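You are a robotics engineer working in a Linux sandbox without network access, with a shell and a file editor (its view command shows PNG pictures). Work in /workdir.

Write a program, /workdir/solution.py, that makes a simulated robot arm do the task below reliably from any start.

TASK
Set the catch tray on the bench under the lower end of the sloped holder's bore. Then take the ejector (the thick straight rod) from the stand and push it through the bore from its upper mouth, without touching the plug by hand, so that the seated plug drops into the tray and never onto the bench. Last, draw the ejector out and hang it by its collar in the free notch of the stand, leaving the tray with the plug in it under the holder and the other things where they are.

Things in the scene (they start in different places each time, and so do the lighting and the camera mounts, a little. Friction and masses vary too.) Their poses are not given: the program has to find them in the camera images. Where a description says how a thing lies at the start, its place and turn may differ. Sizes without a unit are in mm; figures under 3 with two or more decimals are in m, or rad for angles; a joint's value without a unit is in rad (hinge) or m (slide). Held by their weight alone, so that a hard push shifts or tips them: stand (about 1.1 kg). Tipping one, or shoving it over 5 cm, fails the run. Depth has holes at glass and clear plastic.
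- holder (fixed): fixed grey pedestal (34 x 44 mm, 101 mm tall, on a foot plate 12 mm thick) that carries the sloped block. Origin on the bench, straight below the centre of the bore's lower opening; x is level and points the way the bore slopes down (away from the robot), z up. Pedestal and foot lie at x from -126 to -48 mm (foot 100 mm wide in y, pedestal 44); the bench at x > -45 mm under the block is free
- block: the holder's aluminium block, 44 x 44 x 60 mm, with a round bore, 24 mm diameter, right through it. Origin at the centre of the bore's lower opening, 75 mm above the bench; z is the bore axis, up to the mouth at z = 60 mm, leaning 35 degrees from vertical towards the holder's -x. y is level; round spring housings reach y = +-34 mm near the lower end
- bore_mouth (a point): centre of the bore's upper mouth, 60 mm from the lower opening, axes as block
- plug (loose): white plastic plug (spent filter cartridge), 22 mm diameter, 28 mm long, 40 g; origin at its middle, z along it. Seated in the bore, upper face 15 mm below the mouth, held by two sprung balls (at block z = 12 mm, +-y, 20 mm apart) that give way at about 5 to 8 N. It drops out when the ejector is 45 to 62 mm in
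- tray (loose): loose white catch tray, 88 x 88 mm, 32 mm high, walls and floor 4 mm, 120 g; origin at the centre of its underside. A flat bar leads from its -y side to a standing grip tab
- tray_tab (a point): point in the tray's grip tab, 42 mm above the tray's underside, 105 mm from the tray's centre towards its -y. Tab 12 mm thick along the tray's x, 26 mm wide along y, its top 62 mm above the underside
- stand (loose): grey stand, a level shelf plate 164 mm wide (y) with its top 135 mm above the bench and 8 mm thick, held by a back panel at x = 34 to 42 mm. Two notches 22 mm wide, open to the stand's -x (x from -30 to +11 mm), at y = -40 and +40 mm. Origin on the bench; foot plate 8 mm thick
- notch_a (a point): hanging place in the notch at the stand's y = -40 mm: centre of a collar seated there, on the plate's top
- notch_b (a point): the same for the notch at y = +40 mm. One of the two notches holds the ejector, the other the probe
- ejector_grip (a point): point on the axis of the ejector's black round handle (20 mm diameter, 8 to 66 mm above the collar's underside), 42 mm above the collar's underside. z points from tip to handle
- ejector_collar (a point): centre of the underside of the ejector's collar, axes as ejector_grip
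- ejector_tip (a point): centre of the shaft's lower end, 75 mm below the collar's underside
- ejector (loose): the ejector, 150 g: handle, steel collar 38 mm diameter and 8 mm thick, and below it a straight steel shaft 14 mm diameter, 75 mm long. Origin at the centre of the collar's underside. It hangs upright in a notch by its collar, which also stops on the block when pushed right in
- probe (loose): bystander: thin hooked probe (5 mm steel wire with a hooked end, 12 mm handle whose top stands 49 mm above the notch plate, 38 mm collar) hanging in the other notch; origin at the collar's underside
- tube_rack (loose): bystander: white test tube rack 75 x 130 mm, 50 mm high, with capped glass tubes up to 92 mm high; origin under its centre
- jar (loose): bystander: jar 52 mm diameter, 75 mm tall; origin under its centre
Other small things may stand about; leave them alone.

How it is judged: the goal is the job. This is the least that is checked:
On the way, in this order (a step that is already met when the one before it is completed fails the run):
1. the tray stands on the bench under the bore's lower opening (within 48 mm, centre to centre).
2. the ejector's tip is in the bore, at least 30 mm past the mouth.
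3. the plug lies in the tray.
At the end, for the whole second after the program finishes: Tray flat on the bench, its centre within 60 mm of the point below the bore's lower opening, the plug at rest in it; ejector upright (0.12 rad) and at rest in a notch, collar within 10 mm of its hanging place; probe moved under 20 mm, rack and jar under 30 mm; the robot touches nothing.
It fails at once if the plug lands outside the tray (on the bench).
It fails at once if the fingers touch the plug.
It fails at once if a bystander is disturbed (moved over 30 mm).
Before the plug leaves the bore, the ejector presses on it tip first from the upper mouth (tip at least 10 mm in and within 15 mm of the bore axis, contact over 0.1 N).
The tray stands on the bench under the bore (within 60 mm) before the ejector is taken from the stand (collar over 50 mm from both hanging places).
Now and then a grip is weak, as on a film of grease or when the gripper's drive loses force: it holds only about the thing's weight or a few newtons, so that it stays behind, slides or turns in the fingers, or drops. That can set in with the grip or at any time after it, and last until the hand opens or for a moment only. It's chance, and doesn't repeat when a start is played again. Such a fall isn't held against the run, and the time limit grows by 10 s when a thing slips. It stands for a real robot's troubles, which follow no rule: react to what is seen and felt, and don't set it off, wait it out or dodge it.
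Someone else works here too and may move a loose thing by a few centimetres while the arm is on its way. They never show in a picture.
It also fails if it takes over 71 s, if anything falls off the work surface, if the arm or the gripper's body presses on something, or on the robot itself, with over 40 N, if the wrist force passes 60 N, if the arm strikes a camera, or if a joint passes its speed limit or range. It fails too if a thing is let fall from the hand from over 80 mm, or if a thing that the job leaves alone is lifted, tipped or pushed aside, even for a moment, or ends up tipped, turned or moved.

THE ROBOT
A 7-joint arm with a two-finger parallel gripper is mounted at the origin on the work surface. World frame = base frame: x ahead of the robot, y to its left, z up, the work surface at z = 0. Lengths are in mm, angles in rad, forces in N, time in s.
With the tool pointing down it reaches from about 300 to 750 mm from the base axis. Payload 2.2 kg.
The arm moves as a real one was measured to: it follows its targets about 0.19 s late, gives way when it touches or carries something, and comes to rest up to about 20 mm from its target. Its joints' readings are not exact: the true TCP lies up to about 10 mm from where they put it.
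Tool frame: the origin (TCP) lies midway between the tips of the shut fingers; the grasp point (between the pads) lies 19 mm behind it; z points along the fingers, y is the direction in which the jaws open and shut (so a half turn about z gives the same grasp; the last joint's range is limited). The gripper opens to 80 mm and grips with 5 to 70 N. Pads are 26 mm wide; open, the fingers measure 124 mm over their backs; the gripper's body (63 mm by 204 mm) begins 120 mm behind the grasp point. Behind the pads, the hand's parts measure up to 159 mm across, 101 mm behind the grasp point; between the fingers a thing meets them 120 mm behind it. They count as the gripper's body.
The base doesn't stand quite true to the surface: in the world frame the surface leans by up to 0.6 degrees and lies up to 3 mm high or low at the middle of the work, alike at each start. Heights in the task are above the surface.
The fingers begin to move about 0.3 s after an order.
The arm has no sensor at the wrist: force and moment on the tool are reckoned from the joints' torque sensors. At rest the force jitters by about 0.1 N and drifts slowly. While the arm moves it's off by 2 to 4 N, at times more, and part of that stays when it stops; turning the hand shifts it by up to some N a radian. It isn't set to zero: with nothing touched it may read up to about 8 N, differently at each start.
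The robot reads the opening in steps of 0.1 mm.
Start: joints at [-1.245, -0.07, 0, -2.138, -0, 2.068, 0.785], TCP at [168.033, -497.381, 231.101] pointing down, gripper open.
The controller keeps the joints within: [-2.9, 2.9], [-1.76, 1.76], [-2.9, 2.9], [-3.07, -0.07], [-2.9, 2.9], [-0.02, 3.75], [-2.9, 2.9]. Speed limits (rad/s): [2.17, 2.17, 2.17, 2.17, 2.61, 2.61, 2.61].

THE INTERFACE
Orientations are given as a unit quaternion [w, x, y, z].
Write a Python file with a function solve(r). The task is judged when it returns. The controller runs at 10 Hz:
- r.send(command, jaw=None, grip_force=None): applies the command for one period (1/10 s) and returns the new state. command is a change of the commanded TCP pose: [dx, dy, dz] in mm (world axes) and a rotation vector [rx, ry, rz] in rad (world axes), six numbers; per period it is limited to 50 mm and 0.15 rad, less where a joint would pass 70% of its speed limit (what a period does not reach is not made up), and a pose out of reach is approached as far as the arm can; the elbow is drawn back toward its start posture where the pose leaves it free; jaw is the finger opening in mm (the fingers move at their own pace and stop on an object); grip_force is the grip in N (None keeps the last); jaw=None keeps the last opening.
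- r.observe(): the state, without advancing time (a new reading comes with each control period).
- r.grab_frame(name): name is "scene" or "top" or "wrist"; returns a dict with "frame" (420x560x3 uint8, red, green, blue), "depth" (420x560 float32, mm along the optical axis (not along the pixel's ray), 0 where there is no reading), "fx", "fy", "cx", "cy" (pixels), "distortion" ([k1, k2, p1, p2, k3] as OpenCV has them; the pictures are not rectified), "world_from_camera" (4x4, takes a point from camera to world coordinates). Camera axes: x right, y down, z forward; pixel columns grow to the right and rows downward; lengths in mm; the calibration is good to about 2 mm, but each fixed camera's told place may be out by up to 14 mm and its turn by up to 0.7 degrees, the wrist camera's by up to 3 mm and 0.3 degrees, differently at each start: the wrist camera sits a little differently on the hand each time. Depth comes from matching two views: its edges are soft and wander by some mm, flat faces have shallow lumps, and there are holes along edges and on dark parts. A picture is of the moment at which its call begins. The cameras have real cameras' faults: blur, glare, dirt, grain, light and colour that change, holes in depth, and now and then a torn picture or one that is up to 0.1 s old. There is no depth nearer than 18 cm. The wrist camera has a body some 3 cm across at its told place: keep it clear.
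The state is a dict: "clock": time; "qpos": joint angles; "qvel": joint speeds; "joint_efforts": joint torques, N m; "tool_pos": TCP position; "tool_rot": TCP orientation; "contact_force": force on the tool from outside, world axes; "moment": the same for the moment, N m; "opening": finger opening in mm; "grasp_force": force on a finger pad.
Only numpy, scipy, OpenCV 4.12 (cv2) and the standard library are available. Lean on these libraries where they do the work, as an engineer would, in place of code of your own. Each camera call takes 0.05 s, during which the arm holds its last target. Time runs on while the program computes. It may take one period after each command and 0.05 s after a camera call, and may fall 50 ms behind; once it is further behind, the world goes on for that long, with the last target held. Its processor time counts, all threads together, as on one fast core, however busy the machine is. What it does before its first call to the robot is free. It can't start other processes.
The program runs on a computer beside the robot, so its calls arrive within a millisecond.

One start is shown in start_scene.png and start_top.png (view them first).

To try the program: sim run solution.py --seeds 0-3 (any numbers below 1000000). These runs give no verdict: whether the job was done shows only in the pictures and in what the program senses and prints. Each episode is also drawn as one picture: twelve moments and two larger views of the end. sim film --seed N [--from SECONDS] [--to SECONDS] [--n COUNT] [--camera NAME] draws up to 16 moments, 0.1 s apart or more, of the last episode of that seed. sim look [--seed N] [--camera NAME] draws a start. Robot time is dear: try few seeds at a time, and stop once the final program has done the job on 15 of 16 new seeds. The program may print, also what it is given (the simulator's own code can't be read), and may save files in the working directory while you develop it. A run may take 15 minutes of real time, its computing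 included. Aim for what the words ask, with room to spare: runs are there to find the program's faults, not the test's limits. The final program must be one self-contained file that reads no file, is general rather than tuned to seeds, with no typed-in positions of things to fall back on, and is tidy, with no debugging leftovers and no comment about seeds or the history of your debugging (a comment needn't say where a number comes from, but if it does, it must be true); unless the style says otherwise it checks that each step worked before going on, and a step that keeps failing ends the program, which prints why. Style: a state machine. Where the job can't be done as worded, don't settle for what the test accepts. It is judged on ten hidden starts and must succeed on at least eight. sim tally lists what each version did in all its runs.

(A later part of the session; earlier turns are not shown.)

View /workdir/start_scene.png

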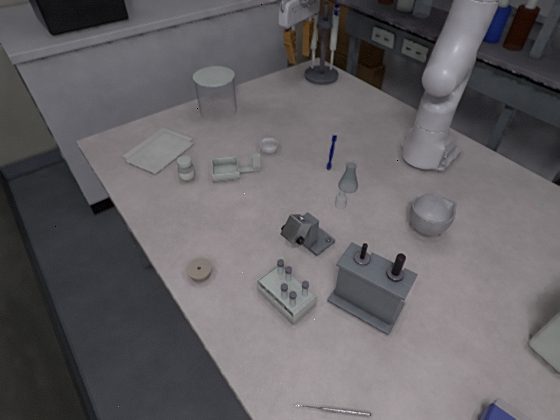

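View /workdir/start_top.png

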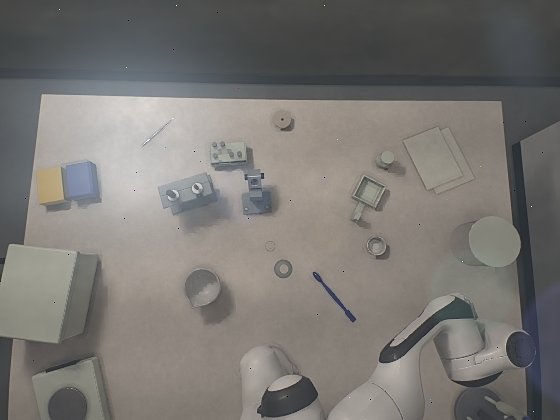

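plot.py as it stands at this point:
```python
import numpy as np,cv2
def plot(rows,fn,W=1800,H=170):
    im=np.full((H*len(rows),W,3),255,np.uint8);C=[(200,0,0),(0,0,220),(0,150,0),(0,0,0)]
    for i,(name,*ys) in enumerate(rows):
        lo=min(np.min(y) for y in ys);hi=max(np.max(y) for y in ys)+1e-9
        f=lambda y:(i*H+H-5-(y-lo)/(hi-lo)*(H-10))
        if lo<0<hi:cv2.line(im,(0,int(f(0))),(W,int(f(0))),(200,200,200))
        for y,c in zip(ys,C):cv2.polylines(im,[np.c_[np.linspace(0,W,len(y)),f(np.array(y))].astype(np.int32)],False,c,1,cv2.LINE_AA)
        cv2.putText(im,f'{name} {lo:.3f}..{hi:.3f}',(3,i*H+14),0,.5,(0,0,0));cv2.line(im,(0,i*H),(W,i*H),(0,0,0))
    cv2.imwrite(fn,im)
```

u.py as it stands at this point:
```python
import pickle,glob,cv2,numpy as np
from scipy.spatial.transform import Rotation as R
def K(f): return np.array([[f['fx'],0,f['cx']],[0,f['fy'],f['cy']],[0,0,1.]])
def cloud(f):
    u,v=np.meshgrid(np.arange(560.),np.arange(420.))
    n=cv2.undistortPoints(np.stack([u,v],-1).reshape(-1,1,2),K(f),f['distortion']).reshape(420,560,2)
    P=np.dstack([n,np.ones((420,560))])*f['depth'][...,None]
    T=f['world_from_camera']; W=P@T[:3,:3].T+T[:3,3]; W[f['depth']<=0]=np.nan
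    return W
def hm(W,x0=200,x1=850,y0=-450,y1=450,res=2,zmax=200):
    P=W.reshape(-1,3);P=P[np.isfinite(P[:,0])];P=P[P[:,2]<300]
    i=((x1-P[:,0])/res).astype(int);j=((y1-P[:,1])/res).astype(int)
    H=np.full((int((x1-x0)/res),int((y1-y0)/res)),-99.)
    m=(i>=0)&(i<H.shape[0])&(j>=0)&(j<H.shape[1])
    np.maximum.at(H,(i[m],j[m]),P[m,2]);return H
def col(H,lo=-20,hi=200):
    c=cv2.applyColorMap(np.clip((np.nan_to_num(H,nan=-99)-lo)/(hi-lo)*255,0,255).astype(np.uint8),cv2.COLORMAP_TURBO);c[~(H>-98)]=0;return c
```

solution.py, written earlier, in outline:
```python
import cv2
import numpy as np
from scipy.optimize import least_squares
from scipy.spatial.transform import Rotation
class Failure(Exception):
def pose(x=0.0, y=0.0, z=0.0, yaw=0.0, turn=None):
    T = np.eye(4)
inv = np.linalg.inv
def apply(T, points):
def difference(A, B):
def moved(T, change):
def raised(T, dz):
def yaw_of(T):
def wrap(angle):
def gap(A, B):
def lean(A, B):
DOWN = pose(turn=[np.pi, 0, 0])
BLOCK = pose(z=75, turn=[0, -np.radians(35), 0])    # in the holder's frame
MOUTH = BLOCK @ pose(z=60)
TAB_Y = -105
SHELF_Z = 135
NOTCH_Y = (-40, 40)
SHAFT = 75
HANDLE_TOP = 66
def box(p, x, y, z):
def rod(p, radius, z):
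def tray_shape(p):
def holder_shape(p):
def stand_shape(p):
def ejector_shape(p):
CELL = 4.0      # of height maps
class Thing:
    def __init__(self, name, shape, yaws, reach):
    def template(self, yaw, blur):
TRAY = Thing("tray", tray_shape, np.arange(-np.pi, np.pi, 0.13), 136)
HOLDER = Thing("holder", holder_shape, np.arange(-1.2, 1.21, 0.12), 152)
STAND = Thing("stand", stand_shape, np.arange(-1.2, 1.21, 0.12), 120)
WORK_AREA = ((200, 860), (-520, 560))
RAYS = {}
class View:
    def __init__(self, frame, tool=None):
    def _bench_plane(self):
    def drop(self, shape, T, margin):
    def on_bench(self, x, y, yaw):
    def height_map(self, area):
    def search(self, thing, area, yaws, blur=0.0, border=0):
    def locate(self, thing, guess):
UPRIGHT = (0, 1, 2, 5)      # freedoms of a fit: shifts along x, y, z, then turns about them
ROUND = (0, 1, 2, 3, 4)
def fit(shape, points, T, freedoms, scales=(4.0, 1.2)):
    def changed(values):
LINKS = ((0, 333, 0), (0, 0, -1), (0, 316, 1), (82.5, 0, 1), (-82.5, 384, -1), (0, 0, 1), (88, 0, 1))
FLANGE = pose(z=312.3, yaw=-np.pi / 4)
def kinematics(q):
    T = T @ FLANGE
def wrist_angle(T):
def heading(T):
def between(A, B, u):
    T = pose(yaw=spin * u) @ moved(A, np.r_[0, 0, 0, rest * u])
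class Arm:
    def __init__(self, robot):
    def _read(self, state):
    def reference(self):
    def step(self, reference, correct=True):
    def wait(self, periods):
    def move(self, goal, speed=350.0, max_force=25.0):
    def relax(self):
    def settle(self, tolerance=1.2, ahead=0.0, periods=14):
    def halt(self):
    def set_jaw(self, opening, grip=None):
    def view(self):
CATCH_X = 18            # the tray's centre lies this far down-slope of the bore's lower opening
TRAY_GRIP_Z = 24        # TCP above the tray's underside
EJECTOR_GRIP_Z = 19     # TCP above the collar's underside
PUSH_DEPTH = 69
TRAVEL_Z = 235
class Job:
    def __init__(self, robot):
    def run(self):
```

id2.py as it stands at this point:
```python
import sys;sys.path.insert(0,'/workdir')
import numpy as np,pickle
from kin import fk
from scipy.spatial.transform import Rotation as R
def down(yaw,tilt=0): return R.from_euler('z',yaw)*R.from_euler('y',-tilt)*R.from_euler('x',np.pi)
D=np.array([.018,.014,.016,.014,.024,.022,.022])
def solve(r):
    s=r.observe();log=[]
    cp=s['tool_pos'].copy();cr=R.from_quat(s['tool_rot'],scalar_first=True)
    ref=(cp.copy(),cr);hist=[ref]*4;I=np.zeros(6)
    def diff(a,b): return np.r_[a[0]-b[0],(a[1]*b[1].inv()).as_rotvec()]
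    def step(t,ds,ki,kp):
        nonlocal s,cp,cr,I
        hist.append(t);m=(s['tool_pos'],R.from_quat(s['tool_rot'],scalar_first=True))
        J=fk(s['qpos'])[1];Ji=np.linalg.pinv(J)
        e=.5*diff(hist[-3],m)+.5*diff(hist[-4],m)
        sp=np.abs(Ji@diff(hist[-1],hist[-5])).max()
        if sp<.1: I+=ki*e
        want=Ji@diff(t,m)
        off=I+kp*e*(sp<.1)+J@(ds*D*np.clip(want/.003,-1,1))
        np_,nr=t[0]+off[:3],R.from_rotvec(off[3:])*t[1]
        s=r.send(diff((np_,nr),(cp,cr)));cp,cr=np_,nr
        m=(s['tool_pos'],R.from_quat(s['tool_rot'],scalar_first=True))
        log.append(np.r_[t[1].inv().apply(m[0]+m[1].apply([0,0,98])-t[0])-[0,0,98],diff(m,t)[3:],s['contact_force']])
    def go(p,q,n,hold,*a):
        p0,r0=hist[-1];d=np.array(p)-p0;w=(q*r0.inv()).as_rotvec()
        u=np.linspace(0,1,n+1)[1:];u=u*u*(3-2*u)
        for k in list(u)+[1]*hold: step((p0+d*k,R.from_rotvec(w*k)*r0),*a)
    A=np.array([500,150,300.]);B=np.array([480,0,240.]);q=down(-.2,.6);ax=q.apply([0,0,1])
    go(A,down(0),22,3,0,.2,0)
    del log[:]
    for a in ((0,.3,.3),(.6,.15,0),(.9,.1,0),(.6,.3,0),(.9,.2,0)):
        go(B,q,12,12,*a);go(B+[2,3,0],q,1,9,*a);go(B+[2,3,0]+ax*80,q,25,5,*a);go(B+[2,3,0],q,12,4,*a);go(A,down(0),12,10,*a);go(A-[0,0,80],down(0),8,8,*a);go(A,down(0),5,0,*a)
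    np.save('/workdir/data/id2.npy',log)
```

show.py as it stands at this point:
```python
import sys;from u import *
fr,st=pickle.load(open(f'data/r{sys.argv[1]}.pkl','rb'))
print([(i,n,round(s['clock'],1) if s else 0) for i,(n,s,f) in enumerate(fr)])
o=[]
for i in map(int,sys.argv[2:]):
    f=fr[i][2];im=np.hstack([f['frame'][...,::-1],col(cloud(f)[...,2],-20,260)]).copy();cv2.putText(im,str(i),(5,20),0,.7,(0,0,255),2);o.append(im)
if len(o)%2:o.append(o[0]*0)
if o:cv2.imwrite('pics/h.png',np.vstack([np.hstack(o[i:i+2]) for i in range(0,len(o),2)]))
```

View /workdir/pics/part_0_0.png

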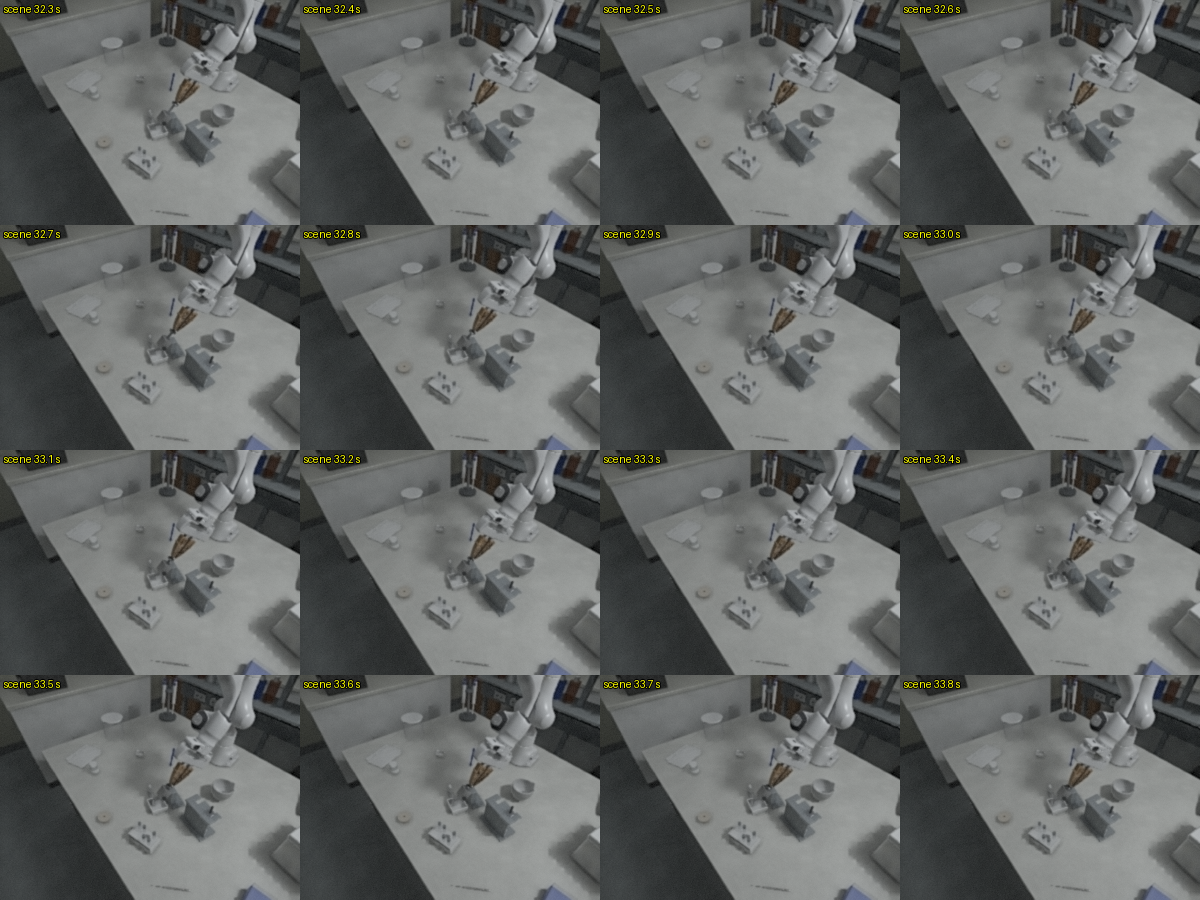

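```bash
cd /workdir; cat > id3.py <<'E'
import sys;sys.path.insert(0,'/workdir')
from solution import *
class A(Arm):
    def step(self, reference, correct=True):
        self.trail = self.trail[1:] + [reference]
        J=kinematics(self.state["qpos"])[1];to_joints = np.linalg.pinv(J)
        error = sum(w*difference(T,self.tool) for w,T in zip((.2,.6,.2),self.trail))
        ki,kp,kr,ff=self.g
        sp=np.abs(to_joints @ difference(reference, self.trail[0])).max()
        error*=1/(1+(sp/.15)**2)
        self.integral = self.integral + error*np.repeat([ki,kr],3)
        self.s=np.clip(self.s+to_joints@difference(reference,self.trail[-2])/.008,-1,1)
        Jm=J/np.repeat([1000,1],3)[:,None]
        K=np.diag([40,30,50,25,35,25,10.])+Jm.T@np.diag([300]*3+[12]*3)@Jm
        off=ff*J@np.linalg.solve(K,self.s*[1,.8,.9,.8,.9,.7,.35])
        change = difference(moved(reference, self.integral + kp * error+off), self.command)
        self.command = moved(self.command, change)
        self._read(self.robot.send(change))
        e=apply(self.tool,[0,0,60])-apply(self.trail[-3],[0,0,60])
        self.log.append(np.r_[reference[:3,:3].T@e,difference(self.tool,self.trail[-3])[3:]])
def solve(r):
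    a=A(r);a.g=(.2,0,.2,0);a.s=np.zeros(7);a.log=[]
    P=pose(540,200,300)@DOWN;B=pose(480,0,240,-.2)@pose(turn=[0,-.6,0])@pose(yaw=1.57)@DOWN
    a.move(P,450);a.log=[]
    for a.g in ((.3,.3,.3,0),(.25,.7,.2,0),(.4,.7,.25,0),(.25,.4,.2,.8),(.3,.7,.2,1.1)):
        a.move(B@pose(15,0,-45));a.wait(3);a.move(B,150);a.wait(10);a.move(B@pose(z=78),70);a.wait(2);a.move(B@pose(z=-20),200);a.move(P);a.wait(3);a.move(P@pose(z=90),160);a.wait(9);a.move(P)
    np.save('/workdir/data/id2.npy',a.log)
E
sim run id3.py --seeds 1-1 | grep -v drawn; python3 -c "
from plot import *;L=np.load('data/id2.npy');print(L.shape)
plot([(str(k),np.clip(L[:,k],-c,c),L[:,k]*0+c/4,L[:,k]*0-c/4) for k,c in enumerate([6,6,6,.04,.04,.04])],'pics/h.png')
for l in np.split(L,5):print(np.sqrt((l**2).mean(0)).round(3),np.linalg.norm(l[24:40,:3],axis=1).round(1),np.linalg.norm(l[-16:-3,:3],axis=1).round(1))"
```

View /workdir/pics/h.png

```text
seed 1: ran (56.0 s)
  peaks (forces smoothed over 0.04 s; joint_speed as a share of its limit): {'wrist_N': 2.54, 'joint_speed': 0.52}
1 run
(520, 6)
[4.647 4.537 4.042 0.007 0.017 0.011] [10.3  9.5  7.6  7.9  6.6  3.4  1.5  2.6  2.7  2.8  2.8  2.8  2.8  2.8
  2.7  3.4] [3.6 3.8 4.3 4.4 4.  3.5 3.6 3.7 3.6 3.2 2.3 1.4 0.7]
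[3.152 4.583 3.884 0.005 0.014 0.01 ] [6.2 6.1 6.2 7.8 6.2 2.3 2.3 3.1 3.2 3.3 3.3 3.1 2.3 1.5 2.3 3.5] [2.1 2.7 3.2 3.2 3.  2.4 2.4 2.2 1.5 0.9 0.8 0.9 1. ]
[3.623 4.634 3.96  0.005 0.014 0.01 ] [5.1 4.  4.6 7.6 6.8 3.4 4.1 5.8 6.2 5.6 3.7 2.  1.6 1.  2.1 5.3] [2.9 3.4 3.5 3.1 2.8 2.4 2.7 2.6 1.8 1.  1.2 1.4 1.5]
[2.891 4.098 3.126 0.005 0.009 0.007] [2.7 3.7 6.6 8.1 5.8 2.6 2.  2.3 2.5 2.8 2.7 2.5 2.3 2.3 3.6 5.4] [3.9 4.7 5.1 5.  4.5 3.4 2.4 1.6 1.2 1.1 1.1 1.1 0.9]
[2.874 3.713 3.256 0.006 0.008 0.008] [3.1 4.4 6.  5.8 3.1 2.8 3.1 3.3 3.6 3.7 3.4 2.7 1.9 0.9 1.7 4.6] [4.5 4.6 4.4 3.6 2.6 1.4 0.7 0.7 0.7 0.7 0.8 0.9 1.1]
```

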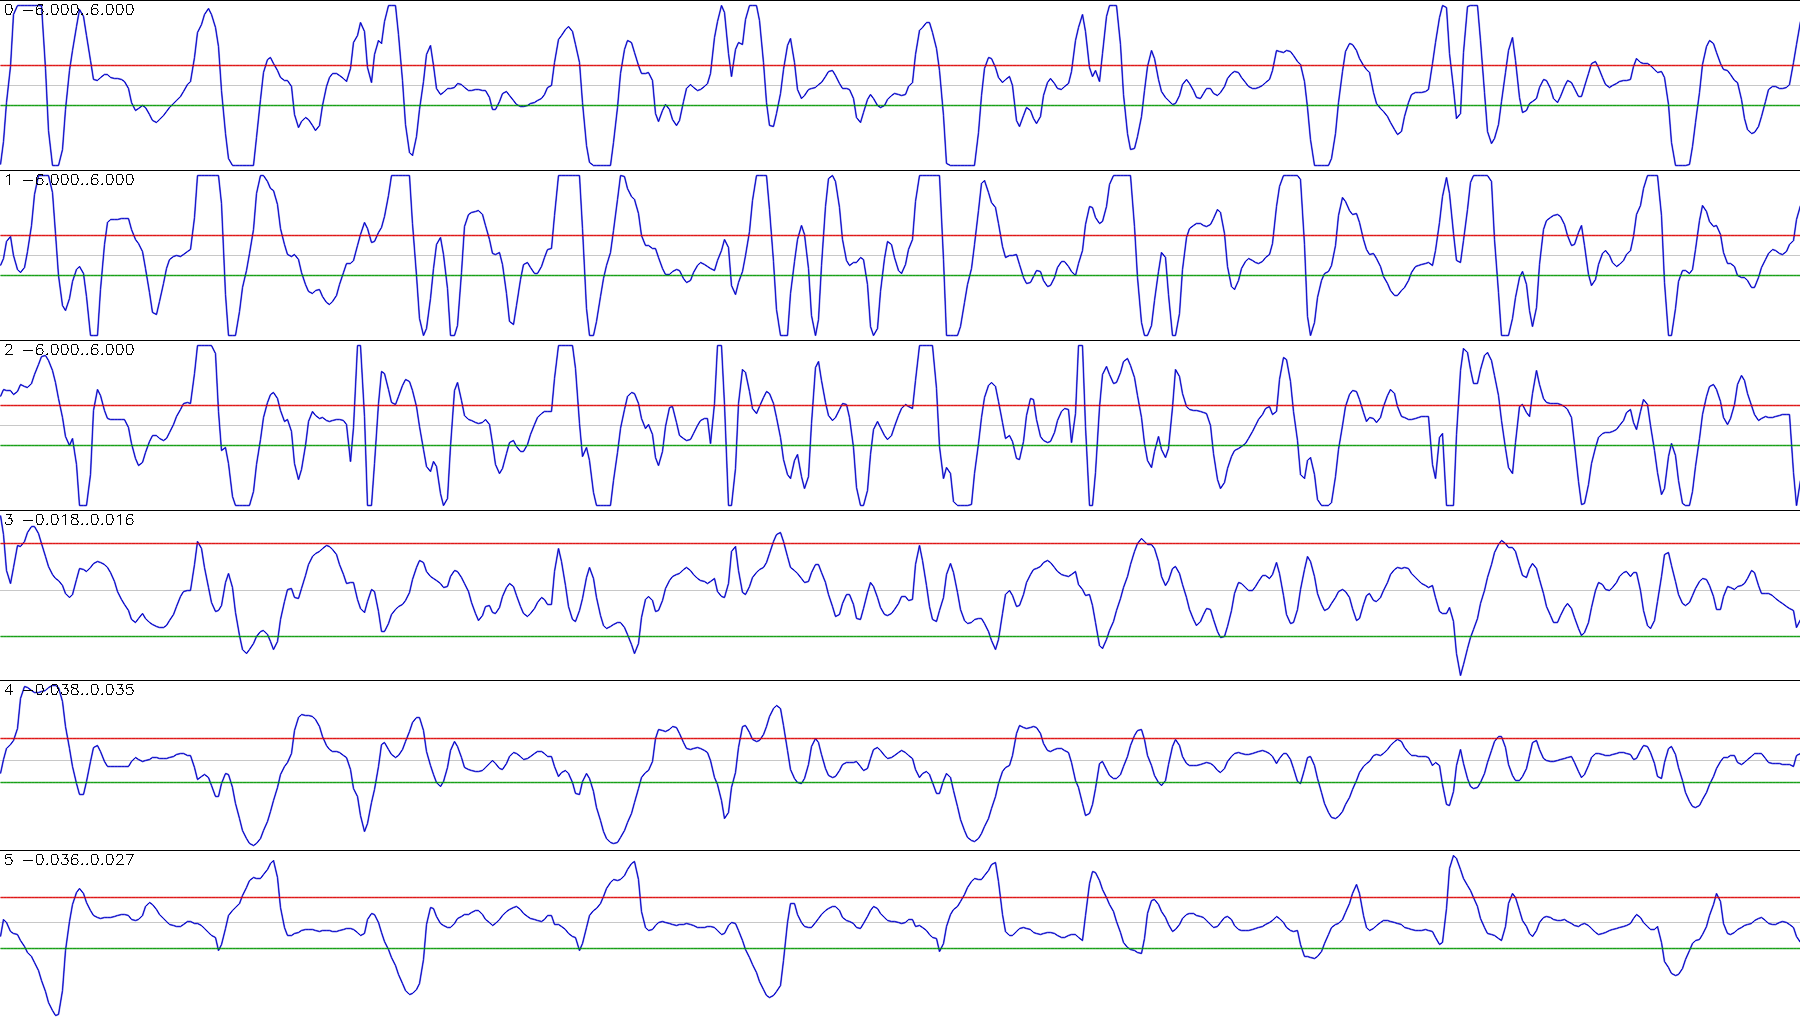

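```bash
cd /workdir; sed -i 's/ki,kp,kr,ff=self.g/ki,kp,kr,ff,di=self.g;self.ph=-getattr(self,"ph",1)/; s/off=ff\*J@np.linalg.solve(K,self.s\*/off=J@np.linalg.solve(K,(ff*self.s+di*self.ph*np.array([1,1,1,-1,-1,1,1]))*/; s/a.g=(.2,0,.2,0)/a.g=(.2,0,.2,0,0)/; s/for a.g in .*:$/for a.g in ((.25,.4,.2,0,1),(.25,.4,.2,0,2),(.25,.4,.2,.6,1),(.2,.4,.2,.4,1.8),(.2,.3,.15,0,3)):/' id3.py
sim run id3.py --seeds 1-1 | grep -v drawn; python3 -c "
from plot import *;L=np.load('data/id2.npy');print(L.shape)
plot([(str(k),np.clip(L[:,k],-c,c),L[:,k]*0+c/4,L[:,k]*0-c/4) for k,c in enumerate([6,6,6,.04,.04,.04])],'pics/h.png')
for l in np.split(L,5):print(np.sqrt((l**2).mean(0)).round(3),np.linalg.norm(l[24:40,:3],axis=1).round(1),np.linalg.norm(l[-16:-3,:3],axis=1).round(1))"
```

View /workdir/pics/h.png

```text
seed 1: ran (56.0 s)
  peaks (forces smoothed over 0.04 s; joint_speed as a share of its limit): {'wrist_N': 4.35, 'joint_speed': 0.55}
1 run
(520, 6)
[4.39  4.236 4.071 0.009 0.018 0.015] [9.6 9.2 7.2 6.3 6.4 3.7 2.5 2.8 3.  2.9 2.9 2.7 2.7 2.  1.8 3.2] [4.2 3.1 4.7 3.  3.4 1.5 1.7 1.8 1.9 2.1 2.  2.2 2. ]
[8.731 7.371 6.459 0.025 0.021 0.066] [11.4 11.8 10.6  8.3  7.4  4.   2.9  3.5  3.1  3.1  2.3  2.2  1.7  1.3
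  0.9  3.2] [3.1 1.  3.8 0.9 1.8 2.1 2.7 3.5 2.8 3.1 2.1 2.2 1.3]
[3.603 4.221 3.404 0.014 0.019 0.011] [7.2 6.4 6.1 5.2 3.8 2.7 3.3 3.8 3.9 3.8 3.7 3.6 3.4 2.8 2.6 3.9] [4.9 4.  6.3 4.7 4.6 2.2 1.6 1.1 0.7 1.  0.6 1.1 0.9]
[6.732 5.129 4.915 0.026 0.014 0.05 ] [9.4 9.7 9.3 8.9 8.  5.4 4.2 3.8 3.3 3.1 2.5 2.3 1.9 1.4 1.  3.3] [4.6 2.8 6.2 3.9 3.7 1.6 0.5 1.7 0.8 1.5 0.8 1.2 0.7]
[2.4887e+01 2.6671e+01 1.9196e+01 1.3100e-01 2.5000e-02 1.7100e-01] [45.1 42.4 42.1 42.  37.6 30.9 25.1 19.3 14.9 11.5  8.6  6.5  5.   4.1
  3.2  4.3] [23.1 25.1 23.9 24.1 19.8 16.8 12.  10.4  7.1  6.8  4.4  5.2  3.4]
```

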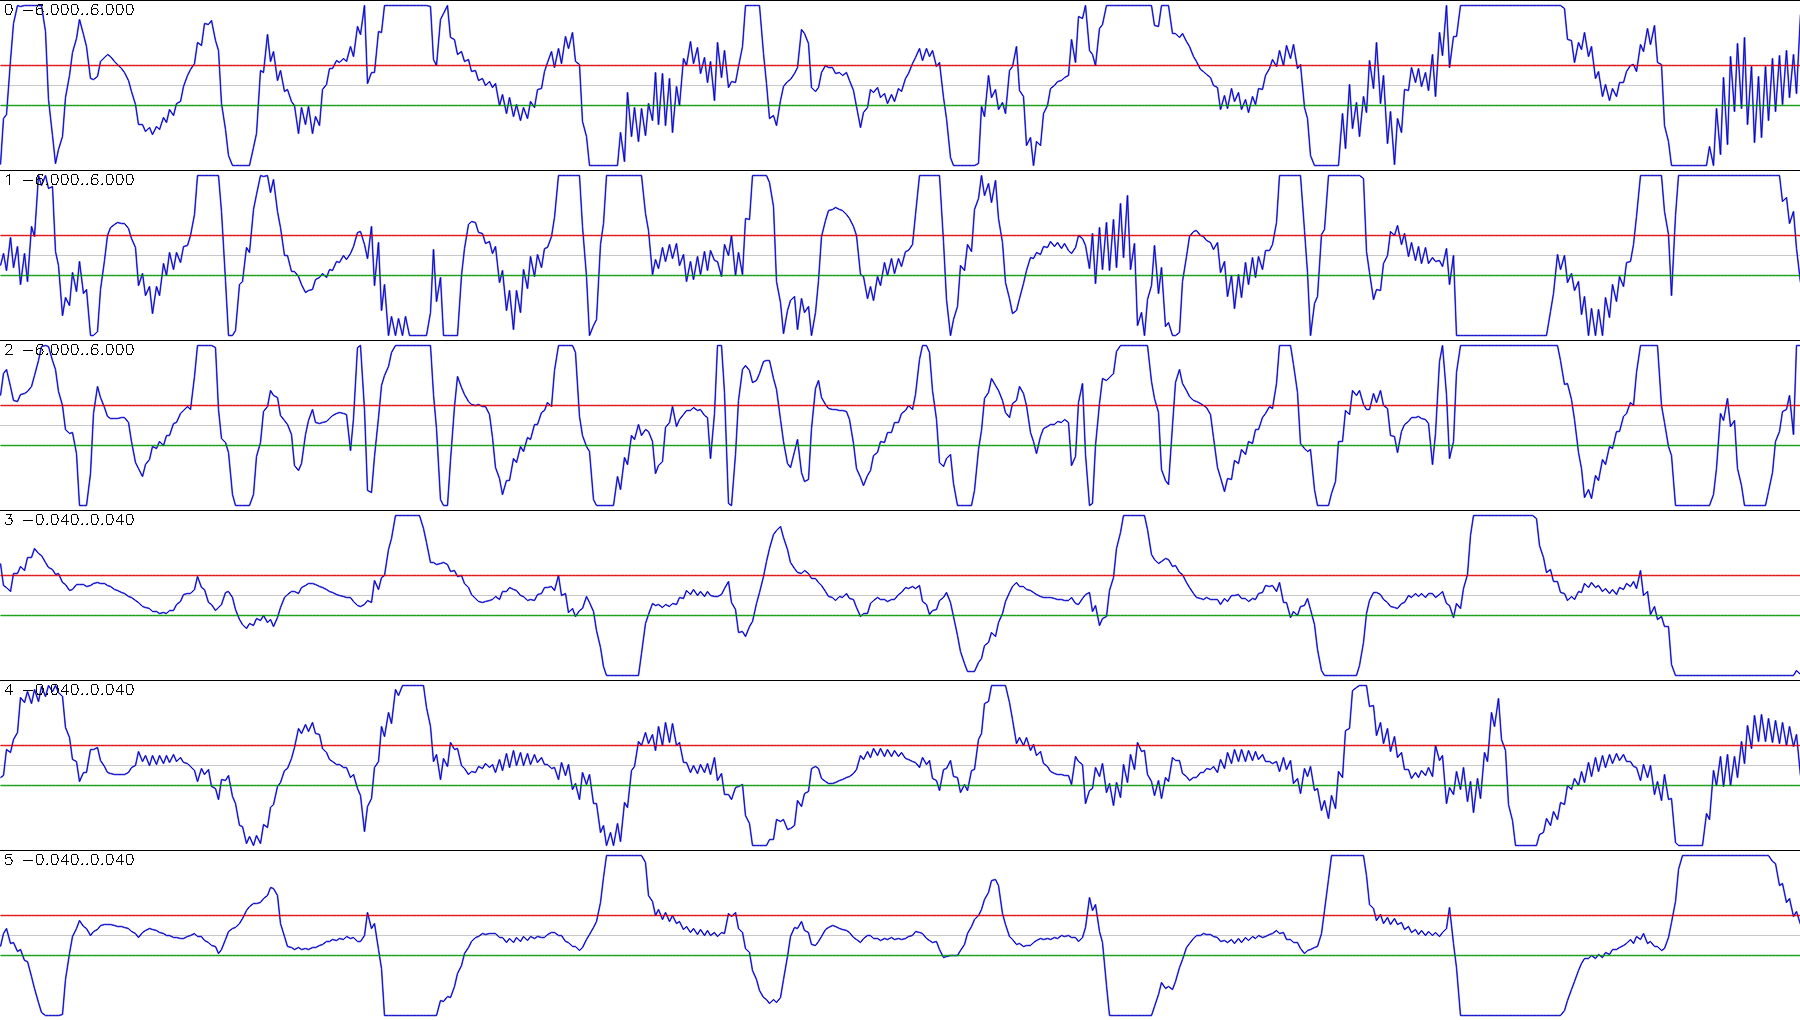

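```bash
cd /workdir; cat > res.py <<'E'
import pickle;from solution import *;from u import col
o=[]
for t,g in (('33108',pose(582,64,0,-.26)),('30271',pose(684,69,0,.3))):
  fr,st=pickle.load(open(f'data/r{t}.pkl','rb'))
  for i in (13,14):
    v=View(fr[i][2],kinematics(fr[i][1]['qpos'])[0]);T=v.locate(HOLDER,g)
    P=apply(inv(T),v.points);P=P[(abs(P[:,0]+50)<90)&(abs(P[:,1])<70)&(P[:,2]>3)&(P[:,2]<150)];d=holder_shape(P)
    B=apply(inv(MOUTH),P);m=(abs(B[:,:2]).max(1)<26)&(abs(B[:,2])<2);f=B[m];h=B[(np.hypot(B[:,0],B[:,1])<16)&(B[:,2]<-2.5)]
    print(np.percentile(f,[1,50,99],axis=0).round(1).T.tolist(),h.mean(0).round(1))
    if i==14:continue
    row=[]
    for Q,a,b,c in ((P,0,1,(-50,0)),(P,0,2,(-50,75)),(B,0,1,(0,0))):
        im=np.full((720,720,3),255,np.uint8);s=4 if Q is P else 10
        k=np.ones(len(Q),bool) if Q is P else (B[:,2]>-20)
        for q in range(-200,200,10):
            cc=(200,200,200) if q else (0,0,255)
            cv2.line(im,(360+(q-c[0])*s,0),(360+(q-c[0])*s,720),cc);cv2.line(im,(0,360-(q-c[1])*s),(720,360-(q-c[1])*s),cc)
        for p,cl in zip(Q[k],col((d if Q is P else B[:,2])[k,None],-6,6)[:,0]):cv2.circle(im,(int(360+(p[a]-c[0])*s),int(360-(p[b]-c[1])*s)),1 if Q is P else 3,cl.tolist(),-1)
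        row.append(im)
    o.append(np.hstack(row))
cv2.imwrite('pics/h.png',np.vstack(o))
E
python3 res.py
```

View /workdir/pics/h.png

```text
   locate holder 0.35 0.75 7529 [580.3  65.9   0.7] -0.248
[[-22.6, -3.8, 19.2], [-21.1, 6.2, 21.4], [-1.7, 1.1, 2.0]] [ -3.8  -3.8 -16.7]
   locate holder 0.35 0.78 8118 [579.7  65.    0.8] -0.255
[[-22.4, -3.0, 18.7], [-20.7, 3.7, 22.2], [-1.7, 1.0, 2.0]] [ -3.5  -2.8 -16.8]
   locate holder 0.37 0.82 7260 [683.   68.5   2.2] 0.303
[[-22.7, 1.2, 17.7], [-21.4, 7.6, 21.8], [-1.8, 1.1, 2.0]] [ -4.4  -2.9 -15.9]
   locate holder 0.39 0.82 7672 [684.4  68.8   2.5] 0.303
[[-23.7, -1.1, 16.7], [-21.0, 8.1, 22.2], [-1.7, 1.3, 2.0]] [ -5.6  -2.8 -15.7]
```

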